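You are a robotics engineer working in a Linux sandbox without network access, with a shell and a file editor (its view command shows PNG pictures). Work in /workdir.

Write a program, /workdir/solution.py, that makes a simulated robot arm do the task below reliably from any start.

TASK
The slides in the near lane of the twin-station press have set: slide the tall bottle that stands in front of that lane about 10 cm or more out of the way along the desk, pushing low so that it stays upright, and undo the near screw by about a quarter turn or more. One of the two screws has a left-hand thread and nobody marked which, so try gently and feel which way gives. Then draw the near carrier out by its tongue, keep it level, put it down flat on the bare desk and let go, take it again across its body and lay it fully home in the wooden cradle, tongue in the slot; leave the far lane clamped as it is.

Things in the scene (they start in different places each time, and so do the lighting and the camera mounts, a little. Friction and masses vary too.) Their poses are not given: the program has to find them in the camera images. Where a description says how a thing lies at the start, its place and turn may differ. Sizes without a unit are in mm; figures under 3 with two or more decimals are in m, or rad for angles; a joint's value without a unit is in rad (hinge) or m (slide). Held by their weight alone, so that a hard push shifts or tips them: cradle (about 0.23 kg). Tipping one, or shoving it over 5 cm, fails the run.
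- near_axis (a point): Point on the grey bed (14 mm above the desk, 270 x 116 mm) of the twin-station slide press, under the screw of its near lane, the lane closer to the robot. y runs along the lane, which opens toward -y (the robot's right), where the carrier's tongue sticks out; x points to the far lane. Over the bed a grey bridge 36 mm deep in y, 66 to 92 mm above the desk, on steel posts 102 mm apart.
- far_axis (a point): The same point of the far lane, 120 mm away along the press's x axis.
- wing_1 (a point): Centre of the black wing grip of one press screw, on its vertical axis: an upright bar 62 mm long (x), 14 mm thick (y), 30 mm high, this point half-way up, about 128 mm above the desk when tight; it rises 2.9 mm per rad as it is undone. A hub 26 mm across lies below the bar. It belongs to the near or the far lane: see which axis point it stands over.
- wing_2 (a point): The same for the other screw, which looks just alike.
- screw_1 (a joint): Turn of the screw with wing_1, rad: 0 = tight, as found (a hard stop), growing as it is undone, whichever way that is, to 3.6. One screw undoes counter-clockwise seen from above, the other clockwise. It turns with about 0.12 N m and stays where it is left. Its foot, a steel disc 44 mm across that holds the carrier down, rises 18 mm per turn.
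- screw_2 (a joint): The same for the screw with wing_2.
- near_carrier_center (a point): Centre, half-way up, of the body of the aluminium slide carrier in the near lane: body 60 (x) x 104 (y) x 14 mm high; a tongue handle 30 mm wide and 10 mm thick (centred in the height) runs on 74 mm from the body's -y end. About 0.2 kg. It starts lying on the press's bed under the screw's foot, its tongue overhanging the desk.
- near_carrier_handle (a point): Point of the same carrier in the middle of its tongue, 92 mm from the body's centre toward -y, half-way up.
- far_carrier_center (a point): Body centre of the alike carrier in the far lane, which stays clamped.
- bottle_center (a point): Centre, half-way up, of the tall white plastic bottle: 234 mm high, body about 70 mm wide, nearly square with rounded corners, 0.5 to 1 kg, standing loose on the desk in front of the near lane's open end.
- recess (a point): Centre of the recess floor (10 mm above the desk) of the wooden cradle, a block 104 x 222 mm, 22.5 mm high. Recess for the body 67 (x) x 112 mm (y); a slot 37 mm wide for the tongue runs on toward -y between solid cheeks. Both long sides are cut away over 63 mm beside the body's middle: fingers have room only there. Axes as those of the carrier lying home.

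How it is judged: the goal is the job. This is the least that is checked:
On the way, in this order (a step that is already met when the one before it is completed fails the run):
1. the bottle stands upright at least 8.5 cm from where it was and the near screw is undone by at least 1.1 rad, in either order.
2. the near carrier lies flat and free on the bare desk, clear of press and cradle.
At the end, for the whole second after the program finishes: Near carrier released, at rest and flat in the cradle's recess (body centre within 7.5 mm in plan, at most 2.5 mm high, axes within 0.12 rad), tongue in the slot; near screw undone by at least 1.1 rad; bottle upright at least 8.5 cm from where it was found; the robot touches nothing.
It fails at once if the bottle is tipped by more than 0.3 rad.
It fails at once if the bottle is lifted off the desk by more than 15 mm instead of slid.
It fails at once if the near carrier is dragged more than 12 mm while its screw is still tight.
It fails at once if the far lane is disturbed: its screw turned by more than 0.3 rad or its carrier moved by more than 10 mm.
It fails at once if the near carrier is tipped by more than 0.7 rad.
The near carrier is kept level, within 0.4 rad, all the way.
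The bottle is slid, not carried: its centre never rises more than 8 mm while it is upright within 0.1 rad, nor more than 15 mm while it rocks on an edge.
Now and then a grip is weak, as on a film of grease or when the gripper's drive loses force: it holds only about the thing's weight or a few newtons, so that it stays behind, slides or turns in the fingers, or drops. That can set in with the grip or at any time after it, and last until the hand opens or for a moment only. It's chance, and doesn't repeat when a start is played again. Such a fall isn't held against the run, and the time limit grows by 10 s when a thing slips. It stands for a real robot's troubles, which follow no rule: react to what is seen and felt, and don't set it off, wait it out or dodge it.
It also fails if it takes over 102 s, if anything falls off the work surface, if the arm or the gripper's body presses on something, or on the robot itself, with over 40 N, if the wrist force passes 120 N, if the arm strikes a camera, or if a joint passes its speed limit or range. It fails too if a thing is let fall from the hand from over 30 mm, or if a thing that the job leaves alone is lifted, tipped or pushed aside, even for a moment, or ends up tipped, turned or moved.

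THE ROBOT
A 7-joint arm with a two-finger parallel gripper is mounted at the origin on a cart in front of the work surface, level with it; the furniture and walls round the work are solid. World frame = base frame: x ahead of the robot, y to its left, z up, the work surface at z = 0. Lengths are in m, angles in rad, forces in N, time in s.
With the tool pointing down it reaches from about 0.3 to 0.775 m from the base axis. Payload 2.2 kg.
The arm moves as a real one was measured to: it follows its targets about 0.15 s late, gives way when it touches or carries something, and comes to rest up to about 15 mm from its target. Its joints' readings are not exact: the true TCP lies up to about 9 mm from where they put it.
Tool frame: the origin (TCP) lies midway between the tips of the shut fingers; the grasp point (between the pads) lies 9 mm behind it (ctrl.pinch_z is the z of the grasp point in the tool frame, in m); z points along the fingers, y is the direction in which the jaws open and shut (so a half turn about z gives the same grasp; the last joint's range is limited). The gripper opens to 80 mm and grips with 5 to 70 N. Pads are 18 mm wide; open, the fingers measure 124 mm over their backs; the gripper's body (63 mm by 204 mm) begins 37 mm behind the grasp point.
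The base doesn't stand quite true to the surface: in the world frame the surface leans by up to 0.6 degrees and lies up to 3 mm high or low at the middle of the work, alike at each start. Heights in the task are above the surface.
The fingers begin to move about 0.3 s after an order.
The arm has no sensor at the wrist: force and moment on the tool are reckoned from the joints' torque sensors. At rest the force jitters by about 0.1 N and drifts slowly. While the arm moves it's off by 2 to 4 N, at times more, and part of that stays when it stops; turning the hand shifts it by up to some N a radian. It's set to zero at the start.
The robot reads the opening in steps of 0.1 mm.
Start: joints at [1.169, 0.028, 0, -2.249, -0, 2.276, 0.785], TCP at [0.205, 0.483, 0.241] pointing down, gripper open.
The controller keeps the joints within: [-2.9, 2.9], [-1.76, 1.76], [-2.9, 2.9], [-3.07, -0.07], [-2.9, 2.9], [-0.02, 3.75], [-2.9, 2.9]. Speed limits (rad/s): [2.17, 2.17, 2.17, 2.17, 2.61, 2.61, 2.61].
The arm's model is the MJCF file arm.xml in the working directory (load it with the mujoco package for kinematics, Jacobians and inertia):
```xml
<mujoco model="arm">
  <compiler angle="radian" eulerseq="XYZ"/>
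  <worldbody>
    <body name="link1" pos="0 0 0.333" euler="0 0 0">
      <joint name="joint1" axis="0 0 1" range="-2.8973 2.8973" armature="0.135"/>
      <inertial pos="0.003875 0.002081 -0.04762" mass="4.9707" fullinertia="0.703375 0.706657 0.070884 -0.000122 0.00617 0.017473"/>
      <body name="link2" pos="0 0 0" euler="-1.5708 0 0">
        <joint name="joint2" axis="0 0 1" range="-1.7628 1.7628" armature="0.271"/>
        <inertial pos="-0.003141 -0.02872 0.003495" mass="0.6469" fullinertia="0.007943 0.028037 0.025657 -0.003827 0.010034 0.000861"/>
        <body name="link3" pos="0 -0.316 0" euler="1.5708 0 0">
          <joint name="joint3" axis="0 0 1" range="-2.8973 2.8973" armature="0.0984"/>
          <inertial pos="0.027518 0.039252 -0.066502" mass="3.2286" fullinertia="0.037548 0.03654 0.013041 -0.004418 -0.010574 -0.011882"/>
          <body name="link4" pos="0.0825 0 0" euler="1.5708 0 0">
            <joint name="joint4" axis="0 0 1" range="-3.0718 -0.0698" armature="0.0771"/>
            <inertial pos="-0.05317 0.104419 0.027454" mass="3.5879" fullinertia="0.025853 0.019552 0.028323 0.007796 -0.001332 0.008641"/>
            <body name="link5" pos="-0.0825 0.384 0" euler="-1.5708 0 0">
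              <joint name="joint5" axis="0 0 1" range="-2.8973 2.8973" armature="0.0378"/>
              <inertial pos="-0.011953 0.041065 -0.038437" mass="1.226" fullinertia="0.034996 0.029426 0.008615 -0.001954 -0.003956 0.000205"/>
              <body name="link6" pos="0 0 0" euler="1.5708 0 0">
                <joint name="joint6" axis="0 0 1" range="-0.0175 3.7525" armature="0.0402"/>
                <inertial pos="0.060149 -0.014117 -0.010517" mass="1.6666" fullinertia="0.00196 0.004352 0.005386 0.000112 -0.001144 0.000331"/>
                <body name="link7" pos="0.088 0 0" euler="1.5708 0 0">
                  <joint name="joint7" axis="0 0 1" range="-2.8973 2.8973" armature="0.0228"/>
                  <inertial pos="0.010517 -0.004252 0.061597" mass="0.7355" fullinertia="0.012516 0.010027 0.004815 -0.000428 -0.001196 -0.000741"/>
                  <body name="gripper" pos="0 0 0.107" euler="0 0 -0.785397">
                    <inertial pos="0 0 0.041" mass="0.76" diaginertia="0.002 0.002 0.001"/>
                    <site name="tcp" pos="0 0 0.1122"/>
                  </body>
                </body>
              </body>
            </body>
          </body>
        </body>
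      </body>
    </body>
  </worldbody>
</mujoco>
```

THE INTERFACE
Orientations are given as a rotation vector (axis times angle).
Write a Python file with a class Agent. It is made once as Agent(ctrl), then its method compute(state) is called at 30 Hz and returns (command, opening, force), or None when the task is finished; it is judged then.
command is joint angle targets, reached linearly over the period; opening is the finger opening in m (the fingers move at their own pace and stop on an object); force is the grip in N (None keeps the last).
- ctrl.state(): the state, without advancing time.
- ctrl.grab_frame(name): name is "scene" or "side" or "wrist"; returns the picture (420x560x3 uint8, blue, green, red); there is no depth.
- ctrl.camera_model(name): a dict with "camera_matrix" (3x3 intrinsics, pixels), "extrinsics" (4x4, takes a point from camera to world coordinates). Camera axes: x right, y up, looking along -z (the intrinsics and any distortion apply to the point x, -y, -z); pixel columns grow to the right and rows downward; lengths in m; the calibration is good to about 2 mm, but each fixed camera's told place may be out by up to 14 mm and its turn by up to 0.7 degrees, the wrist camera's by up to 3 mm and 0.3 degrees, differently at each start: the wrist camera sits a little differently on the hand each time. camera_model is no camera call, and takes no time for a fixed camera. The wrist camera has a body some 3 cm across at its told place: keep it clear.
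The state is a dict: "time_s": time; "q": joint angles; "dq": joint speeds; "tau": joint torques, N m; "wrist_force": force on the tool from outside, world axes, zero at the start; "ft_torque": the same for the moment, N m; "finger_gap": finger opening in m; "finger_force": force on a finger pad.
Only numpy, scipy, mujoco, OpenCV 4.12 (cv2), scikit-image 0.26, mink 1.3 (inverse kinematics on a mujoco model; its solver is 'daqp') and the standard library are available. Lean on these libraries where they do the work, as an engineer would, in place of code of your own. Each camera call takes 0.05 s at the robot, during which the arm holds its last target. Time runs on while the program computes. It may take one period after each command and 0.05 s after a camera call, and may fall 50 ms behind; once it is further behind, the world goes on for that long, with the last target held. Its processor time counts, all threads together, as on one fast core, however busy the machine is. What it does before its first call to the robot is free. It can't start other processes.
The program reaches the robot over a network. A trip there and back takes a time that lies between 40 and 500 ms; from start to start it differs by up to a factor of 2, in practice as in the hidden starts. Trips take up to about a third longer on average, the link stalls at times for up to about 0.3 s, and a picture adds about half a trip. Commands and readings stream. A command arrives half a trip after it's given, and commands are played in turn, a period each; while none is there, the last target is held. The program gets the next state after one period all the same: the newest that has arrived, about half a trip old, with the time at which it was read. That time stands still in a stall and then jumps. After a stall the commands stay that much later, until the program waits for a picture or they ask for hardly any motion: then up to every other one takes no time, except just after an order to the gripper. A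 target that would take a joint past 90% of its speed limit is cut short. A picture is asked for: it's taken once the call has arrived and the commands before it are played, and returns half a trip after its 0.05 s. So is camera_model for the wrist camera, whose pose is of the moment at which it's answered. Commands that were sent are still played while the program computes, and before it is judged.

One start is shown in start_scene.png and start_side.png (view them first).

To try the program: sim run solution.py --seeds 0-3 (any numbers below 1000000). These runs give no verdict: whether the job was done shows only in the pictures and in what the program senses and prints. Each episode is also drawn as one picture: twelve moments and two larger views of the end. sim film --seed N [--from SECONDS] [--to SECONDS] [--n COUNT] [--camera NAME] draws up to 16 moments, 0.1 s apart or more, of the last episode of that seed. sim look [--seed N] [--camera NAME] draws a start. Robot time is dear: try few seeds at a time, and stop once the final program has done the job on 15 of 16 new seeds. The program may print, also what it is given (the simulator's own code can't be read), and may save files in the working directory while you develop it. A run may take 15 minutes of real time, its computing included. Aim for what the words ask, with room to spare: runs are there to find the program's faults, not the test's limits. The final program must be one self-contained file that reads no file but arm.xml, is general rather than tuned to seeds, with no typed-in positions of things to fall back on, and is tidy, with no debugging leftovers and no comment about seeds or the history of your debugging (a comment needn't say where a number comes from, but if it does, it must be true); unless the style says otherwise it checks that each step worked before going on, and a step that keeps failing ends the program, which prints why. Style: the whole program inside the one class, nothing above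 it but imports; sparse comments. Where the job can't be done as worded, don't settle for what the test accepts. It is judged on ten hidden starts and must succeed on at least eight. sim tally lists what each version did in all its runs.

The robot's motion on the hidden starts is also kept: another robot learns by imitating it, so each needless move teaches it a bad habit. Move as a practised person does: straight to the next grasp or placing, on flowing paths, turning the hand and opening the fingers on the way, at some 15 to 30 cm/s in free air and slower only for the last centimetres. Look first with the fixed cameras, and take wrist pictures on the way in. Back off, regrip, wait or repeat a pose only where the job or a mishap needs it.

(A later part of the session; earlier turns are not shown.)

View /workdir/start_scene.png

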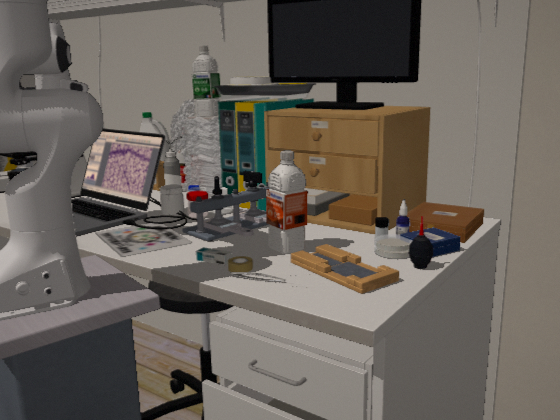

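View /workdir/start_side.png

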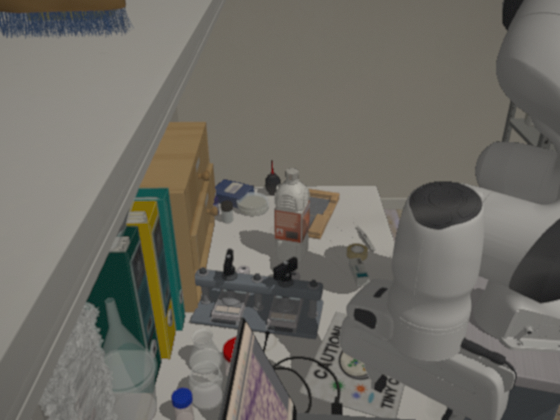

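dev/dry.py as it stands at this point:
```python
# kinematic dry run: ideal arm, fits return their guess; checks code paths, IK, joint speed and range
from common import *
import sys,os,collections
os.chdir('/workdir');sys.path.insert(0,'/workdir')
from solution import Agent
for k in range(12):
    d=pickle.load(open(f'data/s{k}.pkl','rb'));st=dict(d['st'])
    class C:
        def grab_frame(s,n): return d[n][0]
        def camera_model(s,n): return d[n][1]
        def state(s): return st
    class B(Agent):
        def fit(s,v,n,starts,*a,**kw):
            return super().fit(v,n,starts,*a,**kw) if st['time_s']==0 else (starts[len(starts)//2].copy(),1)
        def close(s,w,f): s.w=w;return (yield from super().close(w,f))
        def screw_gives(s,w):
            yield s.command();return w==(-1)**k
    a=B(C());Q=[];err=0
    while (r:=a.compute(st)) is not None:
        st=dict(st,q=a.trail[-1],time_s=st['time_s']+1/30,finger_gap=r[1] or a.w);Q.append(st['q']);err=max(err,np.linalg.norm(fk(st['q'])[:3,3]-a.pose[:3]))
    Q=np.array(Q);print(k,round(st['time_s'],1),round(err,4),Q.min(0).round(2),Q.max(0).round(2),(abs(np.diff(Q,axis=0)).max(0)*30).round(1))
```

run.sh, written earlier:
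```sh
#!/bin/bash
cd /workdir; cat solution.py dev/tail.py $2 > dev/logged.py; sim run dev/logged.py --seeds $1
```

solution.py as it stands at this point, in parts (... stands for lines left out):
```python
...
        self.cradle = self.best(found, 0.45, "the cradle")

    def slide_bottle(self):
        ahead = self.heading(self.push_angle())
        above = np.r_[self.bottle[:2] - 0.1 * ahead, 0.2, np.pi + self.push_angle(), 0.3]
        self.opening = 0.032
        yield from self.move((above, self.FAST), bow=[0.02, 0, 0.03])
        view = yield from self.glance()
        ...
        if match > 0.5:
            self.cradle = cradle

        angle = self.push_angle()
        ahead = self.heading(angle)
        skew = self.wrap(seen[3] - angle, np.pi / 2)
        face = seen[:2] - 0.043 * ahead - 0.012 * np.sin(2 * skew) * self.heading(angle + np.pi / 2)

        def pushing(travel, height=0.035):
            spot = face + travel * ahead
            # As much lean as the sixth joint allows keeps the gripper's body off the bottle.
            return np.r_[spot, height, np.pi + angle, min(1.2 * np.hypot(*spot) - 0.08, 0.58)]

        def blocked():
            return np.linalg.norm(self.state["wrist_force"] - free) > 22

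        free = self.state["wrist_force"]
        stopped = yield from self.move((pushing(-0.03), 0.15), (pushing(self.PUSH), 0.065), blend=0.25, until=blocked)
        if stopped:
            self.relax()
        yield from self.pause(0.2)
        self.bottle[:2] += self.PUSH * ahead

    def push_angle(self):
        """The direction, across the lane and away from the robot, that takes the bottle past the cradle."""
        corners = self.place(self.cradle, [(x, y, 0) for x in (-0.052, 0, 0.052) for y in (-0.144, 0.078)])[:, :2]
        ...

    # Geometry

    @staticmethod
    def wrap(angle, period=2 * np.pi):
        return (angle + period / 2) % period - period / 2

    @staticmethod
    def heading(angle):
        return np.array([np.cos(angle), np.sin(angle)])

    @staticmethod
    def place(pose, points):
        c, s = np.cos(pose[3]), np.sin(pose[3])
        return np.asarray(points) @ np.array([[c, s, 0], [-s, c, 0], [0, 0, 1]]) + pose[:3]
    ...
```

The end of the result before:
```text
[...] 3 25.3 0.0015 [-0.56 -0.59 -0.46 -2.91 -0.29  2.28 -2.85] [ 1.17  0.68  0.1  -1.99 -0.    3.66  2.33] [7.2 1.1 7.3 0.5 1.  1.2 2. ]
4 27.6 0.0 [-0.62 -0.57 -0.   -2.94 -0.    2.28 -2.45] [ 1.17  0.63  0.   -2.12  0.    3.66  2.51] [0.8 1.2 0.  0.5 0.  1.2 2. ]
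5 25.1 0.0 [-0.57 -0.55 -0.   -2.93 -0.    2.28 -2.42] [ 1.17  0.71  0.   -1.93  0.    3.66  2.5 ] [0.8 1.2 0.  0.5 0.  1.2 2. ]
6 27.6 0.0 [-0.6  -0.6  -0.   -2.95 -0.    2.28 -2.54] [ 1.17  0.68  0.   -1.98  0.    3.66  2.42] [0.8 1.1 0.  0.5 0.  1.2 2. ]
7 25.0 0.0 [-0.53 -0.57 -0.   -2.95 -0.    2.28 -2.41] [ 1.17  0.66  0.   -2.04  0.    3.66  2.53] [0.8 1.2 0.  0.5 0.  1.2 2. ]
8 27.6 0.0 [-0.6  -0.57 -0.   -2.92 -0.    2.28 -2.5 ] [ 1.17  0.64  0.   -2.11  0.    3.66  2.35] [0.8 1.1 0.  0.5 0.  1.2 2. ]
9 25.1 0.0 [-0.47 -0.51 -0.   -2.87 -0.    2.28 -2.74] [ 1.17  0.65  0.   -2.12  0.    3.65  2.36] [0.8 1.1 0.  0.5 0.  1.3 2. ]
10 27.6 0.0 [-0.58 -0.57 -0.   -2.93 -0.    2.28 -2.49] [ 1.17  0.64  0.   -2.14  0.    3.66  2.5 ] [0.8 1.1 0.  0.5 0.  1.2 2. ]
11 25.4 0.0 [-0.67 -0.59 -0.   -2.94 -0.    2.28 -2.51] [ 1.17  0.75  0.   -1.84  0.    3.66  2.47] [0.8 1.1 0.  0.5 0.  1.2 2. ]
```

```bash
cd /workdir; python - <<'E'
s=open('solution.py').read()
s=s.replace('''        ahead = self.heading(self.push_angle())
        above = np.r_[self.bottle[:2] - 0.1 * ahead, 0.2, np.pi + self.push_angle(), 0.3]
''','''        angle = self.push_angle()
        above = self.pushing(self.bottle[:2] - 0.1 * self.heading(angle), 0.2, angle)
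''')
a=s.index("        def pushing(travel");b=s.index("        def blocked")
s=s[:a]+s[b:]
s=s.replace('''        stopped = yield from self.move((pushing(-0.03), 0.15), (pushing(self.PUSH), 0.065), blend=0.25, until=blocked)
        if stopped:
''','''        start, end = (self.pushing(face + travel * ahead, 0.035, angle) for travel in (-0.03, self.PUSH))
        if (yield from self.move((start, 0.15), (end, 0.065), blend=0.25, until=blocked)):
''')
s=s.replace('''    def push_angle(self):''','''    @staticmethod
    def pushing(spot, height, angle):
        """Camera trailing and fingertips leading the gripper's body, as far as the last two joints allow."""
        yaw = np.pi + min(angle, np.arctan2(spot[1], spot[0]) + 0.44)
        return np.r_[spot, height, yaw, min(1.2 * np.hypot(*spot) - 0.08, 0.58)]

    def push_angle(self):''')
open('solution.py','w').write(s)
E
python dev/dry.py | sed -n 4p; dev/run.sh 0; python dev/rep.py 0 0 100 5
```

```text
3 25.3 0.0 [-0.56 -0.64 -0.   -2.99 -0.    2.28 -2.83] [ 1.17  0.68  0.   -1.99  0.    3.65  2.33] [0.8 1.1 0.  0.5 0.  1.1 2. ]
seed 0: ran (44.9 s, 0.18 s of it while the program computed)
  peaks (forces smoothed over 0.04 s; joint_speed as a share of its limit): {'wrist_N': 19.95, 'joint_speed': 0.75}
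  printed:
    Stopped: cannot see the carrier
    saved r 0
seed 0 drawn, picture: /workdir/pics/film_14_0.png
1 run
0.5 fit 0 label [0.4771, -0.074, -0.0, -0.2158] d [0.0042, -0.0296, -0.0, -0.2158] q 0.73 cpu 0.01
0.5 fit 0 press [0.4458, 0.1474, -0.0, -0.0204] d [-0.0313, 0.0013, -0.0, -0.0204] q 0.48 cpu 0.02
0.5 fit 0 wing [0.444, 0.1518, -0.0, 1.5117] d [-0.0018, 0.0045, 0.0, -0.0883] q 0.85 cpu 0.01
0.5 fit 1 label [0.5164, -0.0789, -0.0, -0.1537] d [0.0393, -0.005, 0.0, 0.0621] q 0.78 cpu 0.0
0.5 fit 1 cradle [0.4941, -0.3261, 0.0, 2.9034] d [0.0078, -0.008, 0.0, -0.2466] q 0.84 cpu 0.05
4.1 fit 2 label [0.4861, -0.1045, -0.0, -0.3127] d [0.009, -0.0306, 0.0, -0.3127] q 0.38 cpu 0.02
4.1 fit 2 cradle [0.5135, -0.3615, -0.0, 2.9306] d [0.0104, -0.0048, -0.0, 0.0272] q 0.75 cpu 0.02
10.4 fit 3 wing [0.4538, 0.1185, -0.0, 1.4449] d [-0.001, 0.0018, -0.0, -0.0668] q 0.87 cpu 0.01
10.6 fit 4 label [0.6402, -0.0804, -0.0, -0.1583] d [-0.0011, 0.0011, 0.0, -0.3583] q 0.75 cpu 0.01
10.6 bottle moved [0.1238, -0.0014]
12.4 close 0.014 True 0.014 err [-0.0029, 0.0004, -0.0018, 0.007, 0.0]
12.7 gives 1 False
13.2 gives -1 False
13.2 release [0.4509, 0.1191, 0.1212, 1.4307, 0.0] err [-0.0029, 0.0006, -0.0018, 0.0714, 0.0] 0.014
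14.9 fit 5 wing [0.4522, 0.1193, 0.0, 1.4501] d [-0.0016, 0.0007, -0.0, 0.0194] q 0.87 cpu 0.01
16.8 close 0.014 True 0.0138 err [-0.0019, 0.0017, 0.0034, 0.004, 0.0]
17.6 gives 1 True
19.6 release [0.4571, 0.1242, 0.1311, 3.1236, 0.0] err [0.0033, 0.0056, 0.0032, -0.0213, 0.0] 0.0138
25.0 fit 6 lanes [0.4506, 0.1298, 0.0033, -0.0198] d [-0.0032, 0.0113, 0.0033, 0.0006] q 0.6 cpu 0.02
25.0 fit 6 hole [0.4505, 0.1292, 0.0173, -0.0198] d [-0.0001, -0.0006, -0.0, 0.0] q 0.95 cpu 0.0
27.7 close 0.03 True 0.0294 err [-0.0005, 0.0008, -0.0036, 0.0005, 0.0]
30.1 release [0.4321, -0.0889, 0.0054, -1.5844, 0.0] err [-0.0037, 0.012, 0.0179, 0.0062, 0.0] 0.0293
32.5 fit 7 carrier [0.434, -0.0025, 0.0033, -0.0758] d [0.0002, 0.0005, 0.0, -0.0559] q 0.34 cpu 0.01
34.6 close 0.06 True 0.0596 err [-0.0017, -0.0011, -0.0018, -0.0036, 0.0]
38.1 fit 8 cradle [0.5039, -0.36, 0.0073, 2.925] d [-0.0096, 0.0015, 0.004, -0.0056] q 0.66 cpu 0.02
41.5 release [0.5032, -0.345, 0.0218, 1.3582, 0.0] err [-0.0036, 0.0023, 0.0116, 0.004, 0.0] 0.0596
43.5 fit 9 carrier [0.5188, -0.3789, 0.0232, 2.9657] d [0.0184, -0.0212, 0.0059, 0.0367] q 0.25 cpu 0.01
0.00 slide_bottle/move [0.205 0.483 0.24  1.169] e [-0.1  0.2 -0.  -0.8] F [0. 0. 0.] t7 -0.07 gap 80.5 ff 0
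0.81 slide_bottle/move [0.205 0.483 0.24  1.169] e [ -3.5   7.6  -1.1 -25.9] F [-0.  -0.2 -0. ] t7 -0.06 gap 80.5 ff 0
0.97 slide_bottle/move [0.205 0.483 0.24  1.169] e [-11.1  24.4  -3.5 -83.5] F [ 0.2  0.  -0.1] t7 -0.30 gap 80.5 ff 0
1.12 slide_bottle/move [0.206 0.481 0.238 1.177] e [ -21.3   47.5   -8.  -161.7] F [-0.4  0.8 -0.2] t7 -0.60 gap 77.1 ff 0
1.31 slide_bottle/move [0.217 0.466 0.237 1.224] e [ -24.3   64.7  -12.6 -223.9] F [-1.4  0.9  0.2] t7 -0.52 gap 59.8 ff 0
1.48 slide_bottle/move [0.231 0.442 0.24  1.299] e [ -25.8   77.9  -11.2 -277.5] F [-1.   1.5 -0.8] t7 -0.55 gap 43.2 ff 0
1.65 slide_bottle/move [0.245 0.409 0.245 1.409] e [ -28.1   86.9   -7.9 -312.2] F [ 0.4  1.9 -1.5] t7 -0.62 gap 32.4 ff 0
1.82 slide_bottle/move [0.259 0.372 0.248 1.535] e [ -29.7   94.8   -4.7 -340. ] F [-1.2  0.6 -0.9] t7 -0.53 gap 32.0 ff 0
1.98 slide_bottle/move [0.275 0.332 0.25  1.671] e [ -30.2  102.2   -1.2 -364.8] F [-1.7  2.  -0.5] t7 -0.57 gap 32.0 ff 0
2.13 slide_bottle/move [0.29  0.289 0.25  1.818] e [ -29.5  107.1    2.8 -380.4] F [-3.4  1.2 -2.1] t7 -0.52 gap 32.0 ff 0
2.32 slide_bottle/move [0.308 0.238 0.249 1.995] e [ -25.7  102.3    6.9 -363.6] F [-4.   0.2 -0.3] t7 -0.47 gap 32.0 ff 0
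2.48 slide_bottle/move [0.322 0.19  0.246 2.156] e [ -23.    99.4   10.7 -356.2] F [-4.1 -1.2 -2. ] t7 -0.47 gap 32.0 ff 0
2.65 slide_bottle/move [0.335 0.143 0.242 2.311] e [ -20.2   94.    13.9 -342.9] F [-3.9 -1.4 -1.5] t7 -0.44 gap 32.0 ff 0
2.81 slide_bottle/move [0.345 0.101 0.236 2.452] e [ -17.8   88.3   16.3 -328.2] F [-5.4 -2.4 -2.1] t7 -0.47 gap 32.0 ff 0
2.98 slide_bottle/move [0.354 0.057 0.23  2.601] e [ -15.    76.1   18.  -286.1] F [-5.  -1.7 -2. ] t7 -0.51 gap 32.0 ff 0
3.14 slide_bottle/move [0.36  0.023 0.226 2.727] e [ -13.4   65.9   20.3 -241.3] F [-5.3 -4.9 -2.7] t7 -0.44 gap 32.0 ff 0
3.32 slide_bottle/move [ 0.366 -0.008  0.22   2.856] e [ -10.4   50.5   18.1 -166. ] F [-6.1 -3.6 -1.8] t7 -0.59 gap 32.0 ff 0
3.48 slide_bottle/move [ 0.371 -0.03   0.212  2.957] e [ -6.9  33.9  12.4 -84.9] F [-6.7 -3.1 -1.5] t7 -0.62 gap 32.0 ff 0
3.64 slide_bottle/glance [ 0.374 -0.044  0.207  3.023] e [ -3.6  19.6   7.3 -19. ] F [-5.8 -4.9 -3.9] t7 -0.62 gap 32.0 ff 0
3.82 slide_bottle/glance [ 0.378 -0.052  0.206  3.055] e [ 0.6 12.4  6.1 13.7] F [-5.2 -4.9 -3.1] t7 -0.63 gap 32.0 ff 0
4.25 slide_bottle/move [ 0.381 -0.055  0.206  3.052] e [ 1.8 10.  12.7 10.3] F [-5.3 -3.8 -2.5] t7 -0.61 gap 32.0 ff 0
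4.42 slide_bottle/move [ 0.381 -0.055  0.206  3.051] e [-3.1 13.5 34.1  9.4] F [-5.4 -3.4 -2.6] t7 -0.73 gap 32.0 ff 0
4.57 slide_bottle/move [ 0.381 -0.058  0.201  3.048] e [-10.   16.1  60.9   6.7] F [-5.2 -4.  -1.3] t7 -0.67 gap 32.0 ff 0
4.74 slide_bottle/move [ 0.383 -0.065  0.181  3.046] e [-15.7  15.7  77.    4.4] F [-5.5 -4.4 -1.5] t7 -0.69 gap 32.0 ff 0
4.91 slide_bottle/move [ 0.385 -0.072  0.149  3.045] e [-21.1  14.4  78.9   3.3] F [-6.  -4.1 -2.5] t7 -0.71 gap 32.0 ff 0
5.07 slide_bottle/move [ 0.393 -0.079  0.117  3.046] e [-19.4  11.2  71.2   4. ] F [-5.  -4.8 -1.9] t7 -0.67 gap 32.0 ff 0
5.23 slide_bottle/move [ 0.404 -0.087  0.081  3.048] e [-15.4   6.   45.9   6.4] F [-5.2 -4.8 -1.5] t7 -0.66 gap 32.0 ff 0
5.42 slide_bottle/move [ 0.415 -0.093  0.048  3.051] e [-13.4   1.1  13.1   9.9] F [-5.7 -4.6 -2.9] t7 -0.67 gap 32.0 ff 0
5.57 slide_bottle/move [ 0.423 -0.095  0.035  3.053] e [-15.7  -0.2  -0.1  11.5] F [-5.3 -5.  -3.4] t7 -0.67 gap 32.0 ff 0
5.75 slide_bottle/move [ 0.434 -0.098  0.036  3.054] e [-18.   -1.4   0.6  12.6] F [-4.7 -4.9 -2.1] t7 -0.55 gap 32.0 ff 0
5.91 slide_bottle/move [ 0.444 -0.099  0.039  3.056] e [-23.2  -1.1   4.2  14.9] F [-6.5 -4.9 -3.3] t7 -0.53 gap 32.0 ff 1
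6.08 slide_bottle/move [ 0.455 -0.099  0.041  3.061] e [-27.7   0.2   5.8  19.9] F [-6.8 -4.1 -2.7] t7 -0.42 gap 32.0 ff 1
6.23 slide_bottle/move [ 0.469 -0.098  0.04   3.069] e [-30.3   2.9   5.4  27.8] F [-6.7 -5.3 -1.9] t7 -0.19 gap 32.0 ff 1
6.42 slide_bottle/move [ 0.485 -0.097  0.039  3.078] e [-30.    5.4   4.1  36.7] F [-7.5 -4.5 -0.3] t7 -0.01 gap 32.0 ff 1
6.58 slide_bottle/move [ 0.5   -0.098  0.038  3.083] e [-30.2   5.9   3.1  41.6] F [-7.8 -3.6 -0.1] t7 0.16 gap 32.0 ff 1
6.74 slide_bottle/move [ 0.513 -0.1    0.036  3.085] e [-30.2   5.2   1.1  43.3] F [-7.9 -2.8 -0.8] t7 0.27 gap 32.0 ff 1
6.91 slide_bottle/move [ 0.527 -0.103  0.035  3.08 ] e [-27.2   3.5   0.2  38.9] F [-8.1 -2.6  0.1] t7 0.29 gap 32.0 ff 1
7.08 slide_bottle/move [ 0.54  -0.105  0.035  3.072] e [-22.1   1.7  -0.1  30.2] F [-8.  -3.5 -1.2] t7 0.26 gap 32.0 ff 1
7.25 slide_bottle/move [ 0.551 -0.107  0.035  3.064] e [-16.1   0.2  -0.3  22.7] F [-6.8 -3.3 -1.7] t7 0.33 gap 32.0 ff 1
7.39 slide_bottle/pause [ 0.558 -0.108  0.035  3.059] e [-10.   -0.3  -0.4  17.8] F [-6.7 -4.3 -1. ] t7 0.33 gap 32.0 ff 1
7.58 slide_bottle/pause [ 0.564 -0.108  0.035  3.055] e [-4.5 -0.5 -0.5 13.3] F [-5.7 -4.1 -1.3] t7 0.36 gap 32.0 ff 1
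7.74 undo_screw/move [ 0.565 -0.108  0.034  3.052] e [  3.4  -1.  -14.   10.8] F [-5.6 -3.9 -1.5] t7 0.34 gap 32.0 ff 1
7.91 undo_screw/move [ 0.565 -0.108  0.034  3.052] e [ 20.6  -2.7 -47.3  10.5] F [-5.5 -3.8 -1.8] t7 0.35 gap 32.0 ff 1
8.07 undo_screw/move [ 0.566 -0.108  0.038  3.053] e [ 43.6  -5.  -86.3  11.8] F [-4.1 -3.5 -5.8] t7 0.28 gap 32.8 ff 0
8.24 undo_screw/move [ 0.564 -0.109  0.069  3.052] e [ 64.5 -16.1 -97.1  65.4] F [-5.  -5.3 -3.7] t7 0.10 gap 47.7 ff 0
8.41 undo_screw/move [ 0.548 -0.107  0.119  3.046] e [ 66.9 -35.6 -77.9 199.2] F [-5.2 -4.3 -2.6] t7 0.42 gap 54.7 ff 0
8.57 undo_screw/move [ 0.521 -0.095  0.166  2.988] e [ 48.2 -52.2 -40.1 341.7] F [-5.5 -5.  -2.2] t7 0.45 gap 55.0 ff 0
8.74 undo_screw/move [ 0.494 -0.069  0.199  2.853] e [ 25.4 -58.9  -5.2 443.5] F [-5.2 -3.4 -1.1] t7 0.43 gap 55.0 ff 0
8.92 undo_screw/move [ 0.476 -0.035  0.208  2.65 ] e [ 11.2 -60.4   7.1 489.7] F [-5.9 -3.5 -0.2] t7 0.44 gap 55.0 ff 0
9.08 undo_screw/move [ 0.465 -0.     0.201  2.424] e [  4.1 -59.4   1.5 502.1] F [-6.6 -3.  -1.5] t7 0.40 gap 55.0 ff 0
9.25 undo_screw/move [0.457 0.035 0.197 2.187] e [ -0.8 -52.3  -0.1 468.4] F [-4.8 -1.3 -0.4] t7 0.40 gap 55.0 ff 0
9.42 undo_screw/move [0.453 0.068 0.197 1.956] e [ -2.5 -39.7   1.4 382.1] F [-4.4 -1.2 -1.6] t7 0.43 gap 55.0 ff 0
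9.57 undo_screw/move [0.451 0.093 0.196 1.772] e [ -3.5 -24.1   0.9 259.4] F [-3.8  0.  -0.6] t7 0.39 gap 55.0 ff 0
9.74 undo_screw/glance [0.451 0.109 0.193 1.625] e [ -3.7  -7.5  -1.9 112.9] F [-2.4 -0.6 -0.7] t7 0.49 gap 55.0 ff 0
9.91 undo_screw/glance [0.452 0.115 0.191 1.542] e [-2.9 -1.6 -3.9 30.6] F [-2.1 -0.4  1. ] t7 0.43 gap 55.0 ff 0
10.07 undo_screw/move [0.456 0.112 0.193 1.505] e [ 1.6 -5.2 -1.5 -6.2] F [-2.6 -0.5  0.5] t7 0.53 gap 55.0 ff 0
10.72 undo_screw/move [0.456 0.112 0.193 1.505] e [ 1.8 -5.4  9.4  3.8] F [-2.  -0.1  0.4] t7 0.51 gap 55.0 ff 0
10.90 undo_screw/move [0.456 0.112 0.193 1.504] e [ 1.9 -5.9 29.4 21.6] F [-1.8 -0.   0.8] t7 0.53 gap 55.0 ff 0
11.08 undo_screw/move [0.453 0.113 0.185 1.496] e [-0.7 -5.2 42.9 33.4] F [-2.1 -0.3 -0.3] t7 0.54 gap 55.0 ff 0
11.23 undo_screw/move [0.451 0.115 0.167 1.483] e [-3.  -3.1 40.9 34.8] F [-2.9  0.1 -1. ] t7 0.55 gap 55.0 ff 0
11.39 undo_screw/close [0.451 0.118 0.144 1.468] e [-3.2 -0.8 21.2 23.4] F [-2.8  0.9 -1.1] t7 0.48 gap 55.0 ff 0
11.56 undo_screw/close [0.451 0.119 0.127 1.457] e [-2.7  0.2  3.7 12.4] F [-2.   1.2 -1.5] t7 0.47 gap 55.0 ff 0
11.74 undo_screw/close [0.451 0.119 0.122 1.455] e [-2.5  0.3 -0.7  9.7] F [-1.8  0.8 -0.3] t7 0.50 gap 55.0 ff 0
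11.91 undo_screw/close [0.451 0.119 0.122 1.455] e [-2.5  0.4 -0.7  9.8] F [-1.6  0.9 -0.5] t7 0.44 gap 51.6 ff 0
12.07 undo_screw/close [0.451 0.119 0.122 1.455] e [-2.5  0.4 -1.   9.7] F [-1.5  0.8 -0.6] t7 0.49 gap 36.0 ff 0
12.25 undo_screw/close [0.451 0.119 0.121 1.453] e [-3.   0.3 -1.8  8.3] F [-1.6  1.  -0.7] t7 0.49 gap 18.5 ff 0
12.41 undo_screw/close [0.451 0.119 0.121 1.452] e [-2.9  0.4 -1.8  7.1] F [-2.5  0.9 -1.1] t7 0.47 gap 14.0 ff 45
12.57 undo_screw/screw_gives [0.451 0.119 0.121 1.452] e [ -3.    0.4  -1.9 -40.1] F [-2.3  0.9 -0.9] t7 0.43 gap 14.0 ff 44
12.73 undo_screw/screw_gives [0.451 0.119 0.121 1.452] e [-3.   0.5 -1.8 16.1] F [-2.3  0.4 -0.8] t7 -0.23 gap 14.0 ff 45
12.92 undo_screw/screw_gives [0.451 0.119 0.121 1.462] e [-2.9  0.5 -1.8 60. ] F [-1.7 -0.6 -1.1] t7 -0.60 gap 14.0 ff 45
13.08 undo_screw/screw_gives [0.451 0.119 0.121 1.446] e [-2.9  0.5 -1.8 62.7] F [-1.7  0.6 -0.4] t7 0.73 gap 14.0 ff 45
13.24 ndo_screw/release/move [0.451 0.119 0.121 1.429] e [-2.1  0.4 -1.3 51.3] F [-2.2  0.2 -0.6] t7 0.92 gap 14.0 ff 45
13.41 undo_screw/release [0.451 0.119 0.121 1.412] e [ -0.    0.   -0.  -18.6] F [-3.1  0.1 -0.4] t7 1.17 gap 14.0 ff 45
13.58 undo_screw/release [0.451 0.119 0.121 1.408] e [ -0.3   0.3  -0.1 -22.9] F [-1.5 -1.6  0.9] t7 0.10 gap 14.0 ff 45
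13.72 undo_screw/release [0.45  0.119 0.121 1.414] e [ -1.3   0.3  -0.5 -17. ] F [-1.6  0.4 -0.6] t7 -0.09 gap 18.7 ff 0
13.91 undo_screw/move [0.448 0.12  0.12  1.416] e [ -3.6   1.2 -12.8 -14.4] F [-1.8  1.  -0.1] t7 -0.07 gap 36.3 ff 0
14.07 undo_screw/move [0.448 0.12  0.12  1.416] e [ -4.8   1.4 -44.2 -14.4] F [-2.   0.9 -0.5] t7 -0.07 gap 52.3 ff 0
14.22 undo_screw/move [0.451 0.121 0.127 1.416] e [ -2.9   2.4 -64.3 -14.5] F [-2.9  1.1 -1.5] t7 -0.20 gap 54.9 ff 0
14.39 undo_screw/glance [0.456 0.122 0.156 1.416] e [  1.9   3.5 -39.5 -15.1] F [-1.7 -0.3 -1.2] t7 -0.30 gap 55.0 ff 0
14.58 undo_screw/glance [0.454 0.12  0.194 1.413] e [ -0.2   1.4  -1.  -17.9] F [-2.2 -0.1  0.2] t7 -0.47 gap 55.0 ff 0
14.97 undo_screw/move [0.448 0.116 0.195 1.421] e [ -5.7  -2.3   1.6 -10.3] F [-1.2  0.2 -1.3] t7 -0.48 gap 55.0 ff 0
15.14 undo_screw/move [0.448 0.116 0.195 1.422] e [ -5.7  -2.5  14.9 -12.4] F [-1.5  0.2 -1.1] t7 -0.46 gap 55.0 ff 0
15.32 undo_screw/move [0.448 0.116 0.193 1.426] e [ -6.3  -2.6  34.  -14.6] F [-1.3 -0.2 -0.1] t7 -0.47 gap 55.0 ff 0
15.47 undo_screw/move [0.445 0.115 0.181 1.433] e [ -9.2  -3.   42.8 -13. ] F [-3.1 -0.2 -0.4] t7 -0.45 gap 55.0 ff 0
15.64 undo_screw/move [0.445 0.117 0.159 1.443] e [-8.3 -1.9 34.2 -6.9] F [ 0.5  0.7 -1.3] t7 -0.57 gap 55.0 ff 0
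15.80 undo_screw/close [0.448 0.118 0.137 1.45 ] e [-6.3 -0.6 14.  -0.2] F [-1.4  1.4 -2. ] t7 -0.53 gap 55.0 ff 0
15.98 undo_screw/close [0.45  0.119 0.124 1.452] e [-3.9  0.1  1.1  2. ] F [-2.4  2.3 -1.7] t7 -0.54 gap 55.0 ff 0
16.14 undo_screw/close [0.453 0.119 0.125 1.452] e [-0.9  0.9  2.2  1.9] F [-2.5  1.9 -0.8] t7 -0.46 gap 55.0 ff 0
16.32 undo_screw/close [0.454 0.12  0.126 1.452] e [0.3 1.2 3.  1.9] F [-2.7  1.7 -0.6] t7 -0.36 gap 44.2 ff 0
16.40 undo_screw/close [0.454 0.12  0.126 1.452] e [0.7 1.3 3.2 2. ] F [-2.9  1.5 -0.6] t7 -0.37 gap 36.0 ff 0
16.65 undo_screw/close [0.452 0.12  0.126 1.454] e [-1.7  1.7  3.4  4. ] F [-7.9  1.7 -2.5] t7 -0.34 gap 13.8 ff 45
16.82 undo_screw/screw_gives [0.452 0.12  0.126 1.454] e [-1.9  1.7  3.4 -8. ] F [-5.9  1.8 -2.8] t7 -0.35 gap 13.8 ff 45
16.98 undo_screw/screw_gives [0.452 0.12  0.126 1.454] e [ -1.9   1.7   3.4 -47.9] F [-5.9  1.7 -2.7] t7 -0.35 gap 13.8 ff 45
17.14 undo_screw/screw_gives [0.452 0.12  0.126 1.463] e [ -1.9   1.7   3.4 -68.5] F [-5.4  1.5 -2.3] t7 -0.65 gap 13.8 ff 45
17.31 undo_screw/screw_gives [0.452 0.12  0.126 1.491] e [ -1.7   1.7   3.5 -79.5] F [-5.2  0.5 -2.1] t7 -0.59 gap 13.8 ff 45
17.48 undo_screw/screw_gives [0.452 0.12  0.127 1.522] e [ -1.6   1.7   3.5 -89.4] F [-5.5 -1.4 -1. ] t7 -0.54 gap 13.8 ff 45
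17.65 undo_screw/move [0.452 0.12  0.127 1.561] e [ -1.4   1.7   3.6 -83.6] F [-6.3 -1.9 -0.4] t7 -0.53 gap 13.8 ff 45
17.81 undo_screw/move [0.453 0.12  0.127 1.599] e [  -1.3    1.8    3.5 -103.9] F [-6.6 -0.6  0.8] t7 -0.58 gap 13.8 ff 45
17.97 undo_screw/move [0.453 0.12  0.127 1.632] e [  -1.1    1.8    3.2 -196.7] F [-5.7 -0.7  1.1] t7 -0.63 gap 13.8 ff 45
18.14 undo_screw/move [0.453 0.12  0.127 1.694] e [  -0.8    1.8    2.8 -311. ] F [-4.7 -0.3  1.6] t7 -0.71 gap 13.8 ff 45
18.30 undo_screw/move [0.453 0.12  0.127 1.805] e [  -0.4    1.8    2.4 -409.5] F [-4.  -1.5  1.3] t7 -0.62 gap 13.8 ff 45
18.47 undo_screw/move [0.454 0.12  0.128 1.97 ] e [   0.3    1.9    2.2 -467.1] F [-3.9 -1.6  2.3] t7 -0.60 gap 13.8 ff 45
18.64 undo_screw/move [0.455 0.121 0.128 2.182] e [   1.2    2.1    2.1 -475.6] F [-4.9  1.   0.8] t7 -0.64 gap 13.8 ff 45
< truncated lines 139-160 >
...2  0.8 -0.7] t7 0.40 gap 60.0 ff 0
22.48 draw_carrier/move [0.454 0.085 0.164 1.13 ] e [ -0.5  16.1   5.5 871.5] F [-0.5  1.1 -0.4] t7 0.31 gap 60.0 ff 0
22.64 draw_carrier/move [0.454 0.082 0.164 0.956] e [  -0.    20.1    7.2 1023.7] F [ 0.   0.3 -1.1] t7 0.55 gap 60.0 ff 0
22.82 draw_carrier/move [0.453 0.075 0.16  0.634] e [  -0.7   19.2    6.4 1011.8] F [ 1.6  1.4 -0.1] t7 0.32 gap 60.0 ff 0
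22.98 draw_carrier/move [0.452 0.069 0.158 0.305] e [ -0.7  18.6   6.2 971.7] F [ 2.  -2.3  0.2] t7 0.31 gap 60.0 ff 0
23.14 draw_carrier/move [ 0.452  0.064  0.156 -0.003] e [ -0.7  18.1   6.3 923.9] F [ 3.6 -3.1 -1.2] t7 0.13 gap 60.0 ff 0
23.31 draw_carrier/move [ 0.452  0.058  0.154 -0.315] e [ -0.7  16.5   6.  838.8] F [ 2.9 -3.2 -0.8] t7 0.14 gap 60.0 ff 0
23.48 draw_carrier/move [ 0.452  0.052  0.153 -0.605] e [  0.   14.6   5.9 734. ] F [ 2.5 -4.2 -0.2] t7 0.13 gap 60.0 ff 0
23.64 draw_carrier/move [ 0.453  0.046  0.151 -0.87 ] e [  0.6  11.6   5.  608. ] F [ 1.3 -7.8 -0.5] t7 0.02 gap 60.0 ff 0
23.81 draw_carrier/move [ 0.453  0.041  0.149 -1.102] e [  0.8   7.8   3.5 462.2] F [ 1.5 -7.1 -0.8] t7 0.04 gap 60.0 ff 0
23.97 draw_carrier/move [ 0.453  0.037  0.147 -1.285] e [  0.7   4.8   1.9 306.5] F [-0.3 -6.8 -2.4] t7 0.05 gap 60.0 ff 0
24.06 draw_carrier/glance [ 0.453  0.036  0.146 -1.372] e [  0.6   3.3   0.9 219.5] F [ 0.9 -7.8 -2.7] t7 0.01 gap 60.0 ff 0
24.31 draw_carrier/glance [ 0.452  0.033  0.144 -1.53 ] e [ 0.1  0.6 -0.9 61.2] F [ 0.7 -8.9 -0.7] t7 0.00 gap 60.0 ff 0
24.48 draw_carrier/glance [ 0.452  0.033  0.144 -1.566] e [-0.1  0.3 -1.3 24.8] F [ 0.1 -9.1 -0.1] t7 0.01 gap 60.0 ff 0
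25.09 w_carrier/descend/move [ 0.453  0.032  0.144 -1.588] e [ 0.8 -1.5  8.6  3.5] F [-0.6 -8.4 -0.3] t7 0.11 gap 60.0 ff 0
25.27 w_carrier/descend/move [ 0.452  0.032  0.144 -1.589] e [ 1.7 -4.7 39.5  2. ] F [-0.3 -8.5 -0.1] t7 0.08 gap 60.0 ff 0
25.41 w_carrier/descend/move [ 0.45   0.032  0.137 -1.592] e [ 0.4 -8.5 69.3 -0.7] F [ 1.  -8.3  1.3] t7 0.15 gap 60.0 ff 0
25.58 w_carrier/descend/move [ 0.445  0.034  0.107 -1.594] e [-4.2 -9.  71.6 -3.3] F [ 0.1 -8.7  0.3] t7 0.11 gap 60.0 ff 0
25.76 w_carrier/descend/move [ 0.441  0.039  0.067 -1.595] e [-7.4 -4.4 46.4 -4.1] F [-1.  -7.8  0.7] t7 0.11 gap 60.0 ff 0
25.93 w_carrier/descend/move [ 0.444  0.042  0.038 -1.595] e [-5.1 -1.3 22.5 -4.7] F [-1.1 -7.9 -0.6] t7 0.08 gap 60.0 ff 0
26.10 carrier/descend/settle [ 0.45   0.042  0.023 -1.596] e [ 1.5 -0.9  7.4 -5.2] F [-0.1 -8.   0.7] t7 0.06 gap 60.0 ff 0
26.26 carrier/descend/settle [ 0.455  0.042  0.02  -1.596] e [ 5.7 -0.8  4.4 -5.3] F [-0.9 -8.8 -0.6] t7 -0.02 gap 60.0 ff 0
26.41 carrier/descend/settle [ 0.457  0.043  0.021 -1.594] e [ 7.9 -0.2  5.3 -3.8] F [-1.4 -8.9 -0.5] t7 -0.07 gap 60.0 ff 0
26.59 carrier/descend/settle [ 0.456  0.044  0.02  -1.593] e [ 7.6  0.3  4.9 -2.2] F [-1.6 -9.4 -0.5] t7 -0.14 gap 60.0 ff 0
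26.76 draw_carrier/close [ 0.455  0.044  0.018 -1.591] e [ 5.8  1.1  2.4 -0.1] F [-1.  -9.6 -1.1] t7 -0.18 gap 60.0 ff 0
26.92 draw_carrier/close [ 0.452  0.044  0.015 -1.59 ] e [ 3.6  1.2 -0.7  0.6] F [-1.1 -9.8 -1. ] t7 -0.26 gap 60.0 ff 0
26.92 draw_carrier/close [ 0.452  0.044  0.015 -1.59 ] e [ 3.6  1.2 -0.7  0.6] F [-1.1 -9.8 -1. ] t7 -0.26 gap 60.0 ff 0
27.26 draw_carrier/close [ 0.449  0.044  0.012 -1.59 ] e [ 0.6  0.9 -3.1  0.5] F [-0.3 -8.7 -1.1] t7 -0.28 gap 56.6 ff 0
27.42 draw_carrier/close [ 0.449  0.044  0.012 -1.59 ] e [ 0.3  0.9 -3.3  0.6] F [-0.  -8.6 -0.9] t7 -0.28 gap 41.8 ff 0
27.59 draw_carrier/close [ 0.448  0.044  0.012 -1.59 ] e [-0.5  0.8 -3.6  0.5] F [-0.5 -8.2  1.2] t7 -0.29 gap 29.4 ff 60
27.77 draw_carrier/move [ 0.448  0.044  0.012 -1.59 ] e [ 0.   2.3 -0.  -0.1] F [-0.5 -8.3  1. ] t7 -0.31 gap 29.4 ff 60
27.93 draw_carrier/move [ 0.448  0.044  0.012 -1.59 ] e [ 0.2 14.5 -0.2 -0. ] F [ 0.1 -8.2  1.2] t7 -0.26 gap 29.4 ff 60
28.10 draw_carrier/move [ 0.448  0.043  0.012 -1.592] e [ 0.2 32.8 -0.5 -1.4] F [-0.4 -6.8  3.4] t7 -0.66 gap 29.4 ff 60
28.26 draw_carrier/move [ 0.448  0.033  0.011 -1.604] e [  0.8  45.1  -1.  -13.1] F [-1.3 -5.9  3.8] t7 -0.94 gap 29.4 ff 60
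28.42 draw_carrier/move [ 0.449  0.012  0.011 -1.609] e [  2.1  47.6  -1.5 -18. ] F [-0.2 -6.9  2.9] t7 -0.83 gap 29.4 ff 60
28.42 draw_carrier/move [ 0.449  0.012  0.011 -1.609] e [  5.   74.6  -1.7 -17.9] F [-0.2 -6.9  2.9] t7 -0.83 gap 29.4 ff 60
28.77 draw_carrier/move [ 0.447 -0.026  0.011 -1.606] e [  7.4  58.4  -2.  -14.9] F [ 0.7 -7.   0.9] t7 -0.75 gap 29.4 ff 60
28.93 draw_carrier/move [ 0.447 -0.027  0.011 -1.601] e [ 10.4  69.4  -2.  -10.9] F [ 0.5 -4.3  0.9] t7 -0.85 gap 29.4 ff 60
29.10 draw_carrier/move [ 0.445 -0.051  0.011 -1.598] e [ 9.1 49.5 -2.1 -7.3] F [ 0.  -8.4  0.2] t7 -0.89 gap 29.4 ff 60
29.27 _carrier/set_down/move [ 0.44  -0.079  0.01  -1.598] e [ 3.9 21.8 -1.2 -7.3] F [-0.3 -9.6 -3.5] t7 -0.82 gap 29.4 ff 60
29.43 _carrier/set_down/move [ 0.436 -0.089  0.009 -1.592] e [ 0.5 12.1  1.7 -1.7] F [-0.4 -8.2 -3.2] t7 -0.83 gap 29.4 ff 60
29.58 _carrier/set_down/move [ 0.436 -0.091  0.009 -1.587] e [ 0.1 10.3  6.6  3.3] F [-1.  -7.9 -3.3] t7 -0.84 gap 29.4 ff 60
29.76 _carrier/set_down/move [ 0.436 -0.09   0.009 -1.585] e [-0.2 10.9 11.8  5.7] F [-0.5 -7.6 -3.3] t7 -0.84 gap 29.4 ff 60
29.93 _carrier/set_down/move [ 0.434 -0.089  0.009 -1.584] e [-1.5 11.5 16.5  6.2] F [-0.9 -7.4 -3.2] t7 -0.86 gap 29.4 ff 60
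30.09 _carrier/set_down/move [ 0.432 -0.089  0.007 -1.585] e [-3.3 11.9 18.6  6.1] F [-0.4 -8.  -2.5] t7 -0.85 gap 29.4 ff 60
30.15 w_carrier/release/move [ 0.432 -0.089  0.005 -1.584] e [-3.6 11.5 17.3  6. ] F [-10.3  -5.2  20.1] t7 -0.78 gap 29.3 ff 78
30.43 w_carrier/release/move [ 0.432 -0.089  0.005 -1.584] e [-1.1  3.   4.3  2.1] F [-4.8 -6.5 12.3] t7 -0.78 gap 29.3 ff 70
30.60 draw_carrier/release [ 0.432 -0.089  0.005 -1.584] e [-0.2  0.1 -0.3  0.8] F [-5.1 -6.6 14.2] t7 -0.82 gap 29.3 ff 71
30.77 draw_carrier/release [ 0.432 -0.089  0.005 -1.583] e [-0.1  0.3 -0.2  1.3] F [ -2.5 -11.9   6.5] t7 -0.77 gap 29.4 ff 65
30.93 draw_carrier/release [ 0.431 -0.084  0.005 -1.577] e [-1.1  4.5 -0.   7.9] F [-2.1 -9.5  3.1] t7 -0.49 gap 37.9 ff 1
31.09 draw_carrier/move [ 0.431 -0.079  0.006 -1.567] e [ -1.1   4.1 -16.3  18.1] F [-2.  -8.5  1.7] t7 -0.56 gap 54.2 ff 1
31.26 draw_carrier/move [ 0.43  -0.079  0.006 -1.567] e [ -2.1 -12.  -54.8  20.5] F [-2.2 -8.5  2.3] t7 -0.51 gap 70.8 ff 1
31.42 draw_carrier/move [ 0.434 -0.079  0.011 -1.564] e [  1.2 -28.4 -73.1  25.2] F [-0.8 -8.5 -2.9] t7 -0.06 gap 79.6 ff 0
31.59 draw_carrier/move [ 0.445 -0.069  0.042 -1.557] e [ 11.9 -25.2 -46.1  34. ] F [-0.8 -9.1 -1. ] t7 0.13 gap 80.0 ff 0
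31.75 draw_carrier/glance [ 0.445 -0.051  0.078 -1.559] e [ 12.1  -7.1 -10.1  31.4] F [-0.2 -7.5  1.4] t7 0.08 gap 80.0 ff 0
31.82 draw_carrier/glance [ 0.442 -0.045  0.087 -1.562] e [ 9.  -1.2 -1.  28.7] F [-0.2 -7.2  1.7] t7 0.06 gap 80.0 ff 0
32.10 e_carrier/descend/move [ 0.426 -0.051  0.087 -1.593] e [-6.7 -6.9 -0.5 -1.6] F [-0.  -8.  -0.5] t7 0.02 gap 80.0 ff 0
32.62 e_carrier/descend/move [ 0.426 -0.051  0.087 -1.595] e [ -6.9 -16.6  18.4  14.9] F [-0.3 -7.7 -0.5] t7 0.13 gap 80.0 ff 0
32.79 e_carrier/descend/move [ 0.425 -0.049  0.086 -1.599] e [ -7.6 -28.8  46.8  37.9] F [-0.8 -9.1  1. ] t7 0.21 gap 80.0 ff 0
32.97 e_carrier/descend/move [ 0.419 -0.036  0.07  -1.613] e [-13.8 -20.6  53.   33.1] F [-1.8 -8.7  1.1] t7 0.13 gap 80.0 ff 0
33.12 e_carrier/descend/move [ 0.418 -0.019  0.044 -1.631] e [-15.1  -3.9  35.9  15.6] F [-1.4 -6.5 -0.1] t7 0.06 gap 80.0 ff 0
33.29 carrier/descend/settle [ 0.423 -0.013  0.019 -1.639] e [-10.1   2.1  11.5   7.4] F [-15.1  -5.3  46.5] t7 0.17 gap 80.0 ff 27
33.47 carrier/descend/settle [ 0.433 -0.014  0.016 -1.639] e [-0.5  1.7  8.7  7.2] F [ 0.3 -7.4  3.6] t7 0.19 gap 80.0 ff 2
33.62 carrier/descend/settle [ 0.434 -0.014  0.014 -1.64 ] e [1.5 1.4 7.2 6.7] F [-0.  -7.   0.8] t7 0.16 gap 80.0 ff 1
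33.79 cradle_carrier/close [ 0.433 -0.015  0.013 -1.643] e [0.3 0.3 5.3 4.1] F [-0.3 -7.2 -0.6] t7 0.15 gap 80.0 ff 0
33.96 cradle_carrier/close [ 0.432 -0.016  0.01  -1.646] e [-0.9 -0.4  3.1  1. ] F [-0.7 -8.  -0. ] t7 0.12 gap 80.0 ff 0
34.13 cradle_carrier/close [ 0.431 -0.016  0.007 -1.648] e [-2.2 -0.7  0.2 -1.8] F [-0.8 -8.  -0.1] t7 0.14 gap 80.0 ff 0
34.30 cradle_carrier/close [ 0.431 -0.016  0.006 -1.65 ] e [-2.2 -1.  -1.6 -3.4] F [ 0.1 -7.9  1.1] t7 0.14 gap 70.0 ff 1
34.46 cradle_carrier/close [ 0.431 -0.017  0.006 -1.65 ] e [-1.7 -1.1 -1.8 -3.7] F [-1.  -8.3  3.6] t7 0.11 gap 59.6 ff 60
34.62 cradle_carrier/move [ 0.431 -0.016  0.006 -1.65 ] e [ 0.   0.  -4.5  0. ] F [-1.  -8.3  3.3] t7 0.09 gap 59.6 ff 60
34.79 cradle_carrier/move [ 0.431 -0.017  0.006 -1.65 ] e [  0.   -0.1 -24.   -0.2] F [ 0.2 -7.6  2.5] t7 0.11 gap 59.6 ff 60
34.96 cradle_carrier/move [ 0.431 -0.017  0.006 -1.651] e [  1.3   3.1 -43.3 -34.7] F [-0.3 -8.2 -2.9] t7 0.08 gap 59.6 ff 60
35.13 cradle_carrier/move [ 0.437 -0.017  0.016 -1.653] e [   9.6   11.5  -37.1 -130.5] F [ 0.2 -7.8 -4.6] t7 -0.34 gap 59.6 ff 60
35.30 cradle_carrier/move [ 0.439 -0.019  0.037 -1.638] e [  15.2   23.4  -16.  -262.2] F [-1.1 -7.7 -1.8] t7 -1.04 gap 59.6 ff 60
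35.46 cradle_carrier/move [ 0.431 -0.028  0.046 -1.559] e [  10.8   32.5   -7.1 -373. ] F [-0.5 -8.2 -1.7] t7 -0.97 gap 59.6 ff 60
35.62 cradle_carrier/move [ 0.422 -0.043  0.043 -1.42 ] e [   3.9   39.2   -9.3 -459.7] F [-0.1 -7.6 -2.8] t7 -0.88 gap 59.6 ff 60
35.80 cradle_carrier/move [ 0.418 -0.062  0.043 -1.226] e [   0.2   44.2   -9.5 -516.6] F [-1.1 -7.7 -2.4] t7 -0.84 gap 59.6 ff 60
35.96 cradle_carrier/move [ 0.417 -0.083  0.045 -1.016] e [  -4.6   49.3   -7.3 -575.6] F [ 1.2 -6.2 -1.2] t7 -0.78 gap 59.6 ff 60
36.12 cradle_carrier/move [ 0.42  -0.108  0.049 -0.769] e [  -8.3   51.2   -2.5 -606.2] F [ 2.7 -5.7 -1.9] t7 -0.75 gap 59.6 ff 60
36.27 cradle_carrier/move [ 0.424 -0.131  0.055 -0.53 ] e [ -14.2   54.4    3.1 -645.5] F [ 2.6 -3.8 -3.5] t7 -0.69 gap 59.6 ff 60
36.45 cradle_carrier/move [ 0.431 -0.159  0.062 -0.24 ] e [ -20.2   52.6   10.5 -625.9] F [ 1.6 -3.3 -2.3] t7 -0.57 gap 59.6 ff 60
36.63 cradle_carrier/move [ 0.442 -0.187  0.064  0.067] e [ -24.8   48.6   13.2 -573.2] F [ 0.8 -1.6 -2.1] t7 -0.46 gap 59.6 ff 60
36.79 cradle_carrier/move [ 0.454 -0.21   0.062  0.325] e [ -29.3   47.4   11.7 -544.2] F [ 1.9 -1.7 -1.9] t7 -0.49 gap 59.6 ff 60
36.95 cradle_carrier/move [ 0.468 -0.232  0.06   0.568] e [ -30.8   44.5    9.6 -495.4] F [ 1.6  0.  -2.3] t7 -0.44 gap 59.6 ff 60
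37.13 cradle_carrier/move [ 0.485 -0.254  0.058  0.823] e [ -26.7   36.8    7.9 -393. ] F [ 0.8 -0.7 -1. ] t7 -0.40 gap 59.6 ff 60
37.29 cradle_carrier/move [ 0.5   -0.27   0.057  1.011] e [ -22.    30.3    6.3 -306.7] F [ 0.  -0.5 -2.4] t7 -0.40 gap 59.6 ff 60
37.46 cradle_carrier/move [ 0.512 -0.284  0.055  1.167] e [ -13.5   20.4    4.4 -192.6] F [ 0.6 -0.6 -1.5] t7 -0.37 gap 59.6 ff 60
37.62 _carrier/insert/glance [ 0.52  -0.294  0.052  1.271] e [ -5.2  10.4   2.2 -88.5] F [-0.5 -0.9 -3.1] t7 -0.39 gap 59.6 ff 60
37.80 _carrier/insert/glance [ 0.523 -0.299  0.05   1.319] e [ -2.3   5.5  -0.3 -40.9] F [-1.8 -0.3 -1.4] t7 -0.38 gap 59.6 ff 60
38.20 le_carrier/insert/move [ 0.521 -0.302  0.049  1.326] e [ -3.    6.8  -0.8 -32.9] F [-1.4 -0.6 -1.9] t7 -0.46 gap 59.6 ff 60
38.36 le_carrier/insert/move [ 0.521 -0.302  0.049  1.327] e [  4.7  24.1   3.4 -30.2] F [-0.9 -0.4 -2. ] t7 -0.46 gap 59.6 ff 60
38.52 le_carrier/insert/move [ 0.519 -0.307  0.048  1.33 ] e [ 10.6  36.8   7.3 -24.5] F [-0.1  1.7 -2. ] t7 -0.56 gap 59.6 ff 60
38.68 _carrier/insert/settle [ 0.511 -0.325  0.045  1.332] e [  4.4  22.2   5.1 -21.7] F [-0.7  2.2 -2.4] t7 -0.57 gap 59.6 ff 60
38.86 _carrier/insert/settle [ 0.503 -0.346  0.04   1.335] e [ -4.    1.5  -0.2 -19.4] F [-1.5 -1.1 -3.1] t7 -0.48 gap 59.6 ff 60
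39.02 _carrier/insert/settle [ 0.505 -0.347  0.038  1.341] e [ -1.9   0.1  -2.2 -13.4] F [-0.7  0.9 -2.7] t7 -0.48 gap 59.6 ff 60
39.20 _carrier/insert/settle [ 0.508 -0.345  0.039  1.346] e [ 1.2  2.7 -1.4 -8. ] F [-1.7  2.3 -2.7] t7 -0.59 gap 59.6 ff 60
39.37 _carrier/insert/settle [ 0.509 -0.345  0.04   1.35 ] e [ 2.5  2.  -0.4 -3.9] F [-1.7  2.4 -2.6] t7 -0.55 gap 59.6 ff 60
39.52 _carrier/insert/settle [ 0.51  -0.346  0.04   1.354] e [ 2.9  1.7  0.  -0.3] F [-1.7  2.2 -2.5] t7 -0.54 gap 59.6 ff 60
39.67 _carrier/insert/settle [ 0.51  -0.346  0.04   1.357] e [2.9 1.7 0.  2.8] F [-1.7  2.3 -2.2] t7 -0.59 gap 59.6 ff 60
39.85 _carrier/insert/settle [ 0.51  -0.346  0.04   1.359] e [2.8 1.5 0.  5.2] F [-1.5  2.6 -2.1] t7 -0.54 gap 59.6 ff 60
40.02 _carrier/insert/settle [ 0.509 -0.347  0.04   1.359] e [2.2 0.7 0.1 5.3] F [-1.2  2.4 -2.4] t7 -0.58 gap 59.6 ff 60
40.20 r/insert/set_down/move [ 0.508 -0.348  0.04   1.358] e [ 1.6 -0.2  0.2  3.9] F [-1.4  2.4 -2.7] t7 -0.52 gap 59.6 ff 60
40.36 r/insert/set_down/move [ 0.508 -0.348  0.04   1.358] e [ 1.2 -0.8  2.3  3.6] F [-1.3  2.2 -2.6] t7 -0.46 gap 59.6 ff 60
40.52 r/insert/set_down/move [ 0.508 -0.348  0.04   1.358] e [ 1.2 -0.8  6.1  4. ] F [-1.4  2.4 -2.4] t7 -0.42 gap 59.6 ff 60
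40.68 r/insert/set_down/move [ 0.508 -0.348  0.04   1.358] e [ 1.2 -0.8 11.   4.2] F [-1.3  2.5 -2.4] t7 -0.47 gap 59.6 ff 60
40.86 r/insert/set_down/move [ 0.507 -0.348  0.038  1.358] e [ 0.4 -0.3 14.6  4.1] F [-1.8  2.8 -2. ] t7 -0.45 gap 59.6 ff 60
41.02 r/insert/set_down/move [ 0.505 -0.346  0.033  1.358] e [-1.7  1.1 14.6  4.1] F [-2.3  1.9 -1.7] t7 -0.36 gap 59.6 ff 60
41.19 r/insert/set_down/move [ 0.503 -0.345  0.028  1.358] e [-4.   2.5 13.9  3.8] F [-1.   1.5 -2.8] t7 -0.40 gap 59.6 ff 60
41.37 r/insert/set_down/move [ 0.502 -0.344  0.023  1.358] e [-4.6  3.1 12.5  4. ] F [-0.3  1.2 -2.6] t7 -0.42 gap 59.6 ff 60
41.52 e_carrier/release/move [ 0.503 -0.345  0.022  1.358] e [-3.4  2.1 10.9  3.8] F [-1.4  2.2  1. ] t7 -0.37 gap 59.6 ff 60
41.70 e_carrier/release/move [ 0.504 -0.345  0.021  1.358] e [ 0.2 -0.2 -0.1  0.3] F [-2.   2.9  3. ] t7 -0.43 gap 59.6 ff 60
41.86 cradle_carrier/release [ 0.504 -0.346  0.022  1.358] e [ 0.6 -0.5 -0.3  0.1] F [-1.9  2.5  1.7] t7 -0.45 gap 59.6 ff 60
42.02 cradle_carrier/release [ 0.504 -0.346  0.023  1.358] e [ 1.  -0.9  0.7  0.1] F [-1.2  1.9 -1.2] t7 -0.52 gap 63.0 ff 0
42.19 cradle_carrier/move [ 0.504 -0.346  0.023  1.358] e [ 1.3 -1.  -5.1  0.1] F [-0.9  1.6 -1.4] t7 -0.54 gap 77.7 ff 0
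42.36 cradle_carrier/move [ 0.504 -0.346  0.023  1.358] e [  0.6  -4.  -35.1   0. ] F [-1.   1.5 -1.5] t7 -0.51 gap 80.0 ff 0
42.52 cradle_carrier/move [ 0.506 -0.347  0.028  1.358] e [ -0.4 -19.5 -69.1   0. ] F [-1.6  1.3 -2.3] t7 -0.51 gap 80.0 ff 0
42.69 cradle_carrier/move [ 0.514 -0.349  0.056  1.363] e [  4.6 -35.2 -65.5   4.9] F [-0.1 -0.4 -3.2] t7 -0.08 gap 80.0 ff 0
42.86 cradle_carrier/glance [ 0.519 -0.334  0.1    1.385] e [  8.1 -23.5 -26.8  27.2] F [-0.6  0.1  0.8] t7 0.55 gap 80.0 ff 0
43.03 cradle_carrier/glance [ 0.516 -0.314  0.128  1.394] e [ 5.1 -3.1  0.4 35.8] F [-1.8  1.7  1. ] t7 0.48 gap 80.0 ff 0
43.17 cradle_carrier/glance [ 0.51  -0.31   0.13   1.391] e [-0.7  0.6  2.2 32.5] F [-1.2  0.5  0.3] t7 0.49 gap 80.0 ff 0
```

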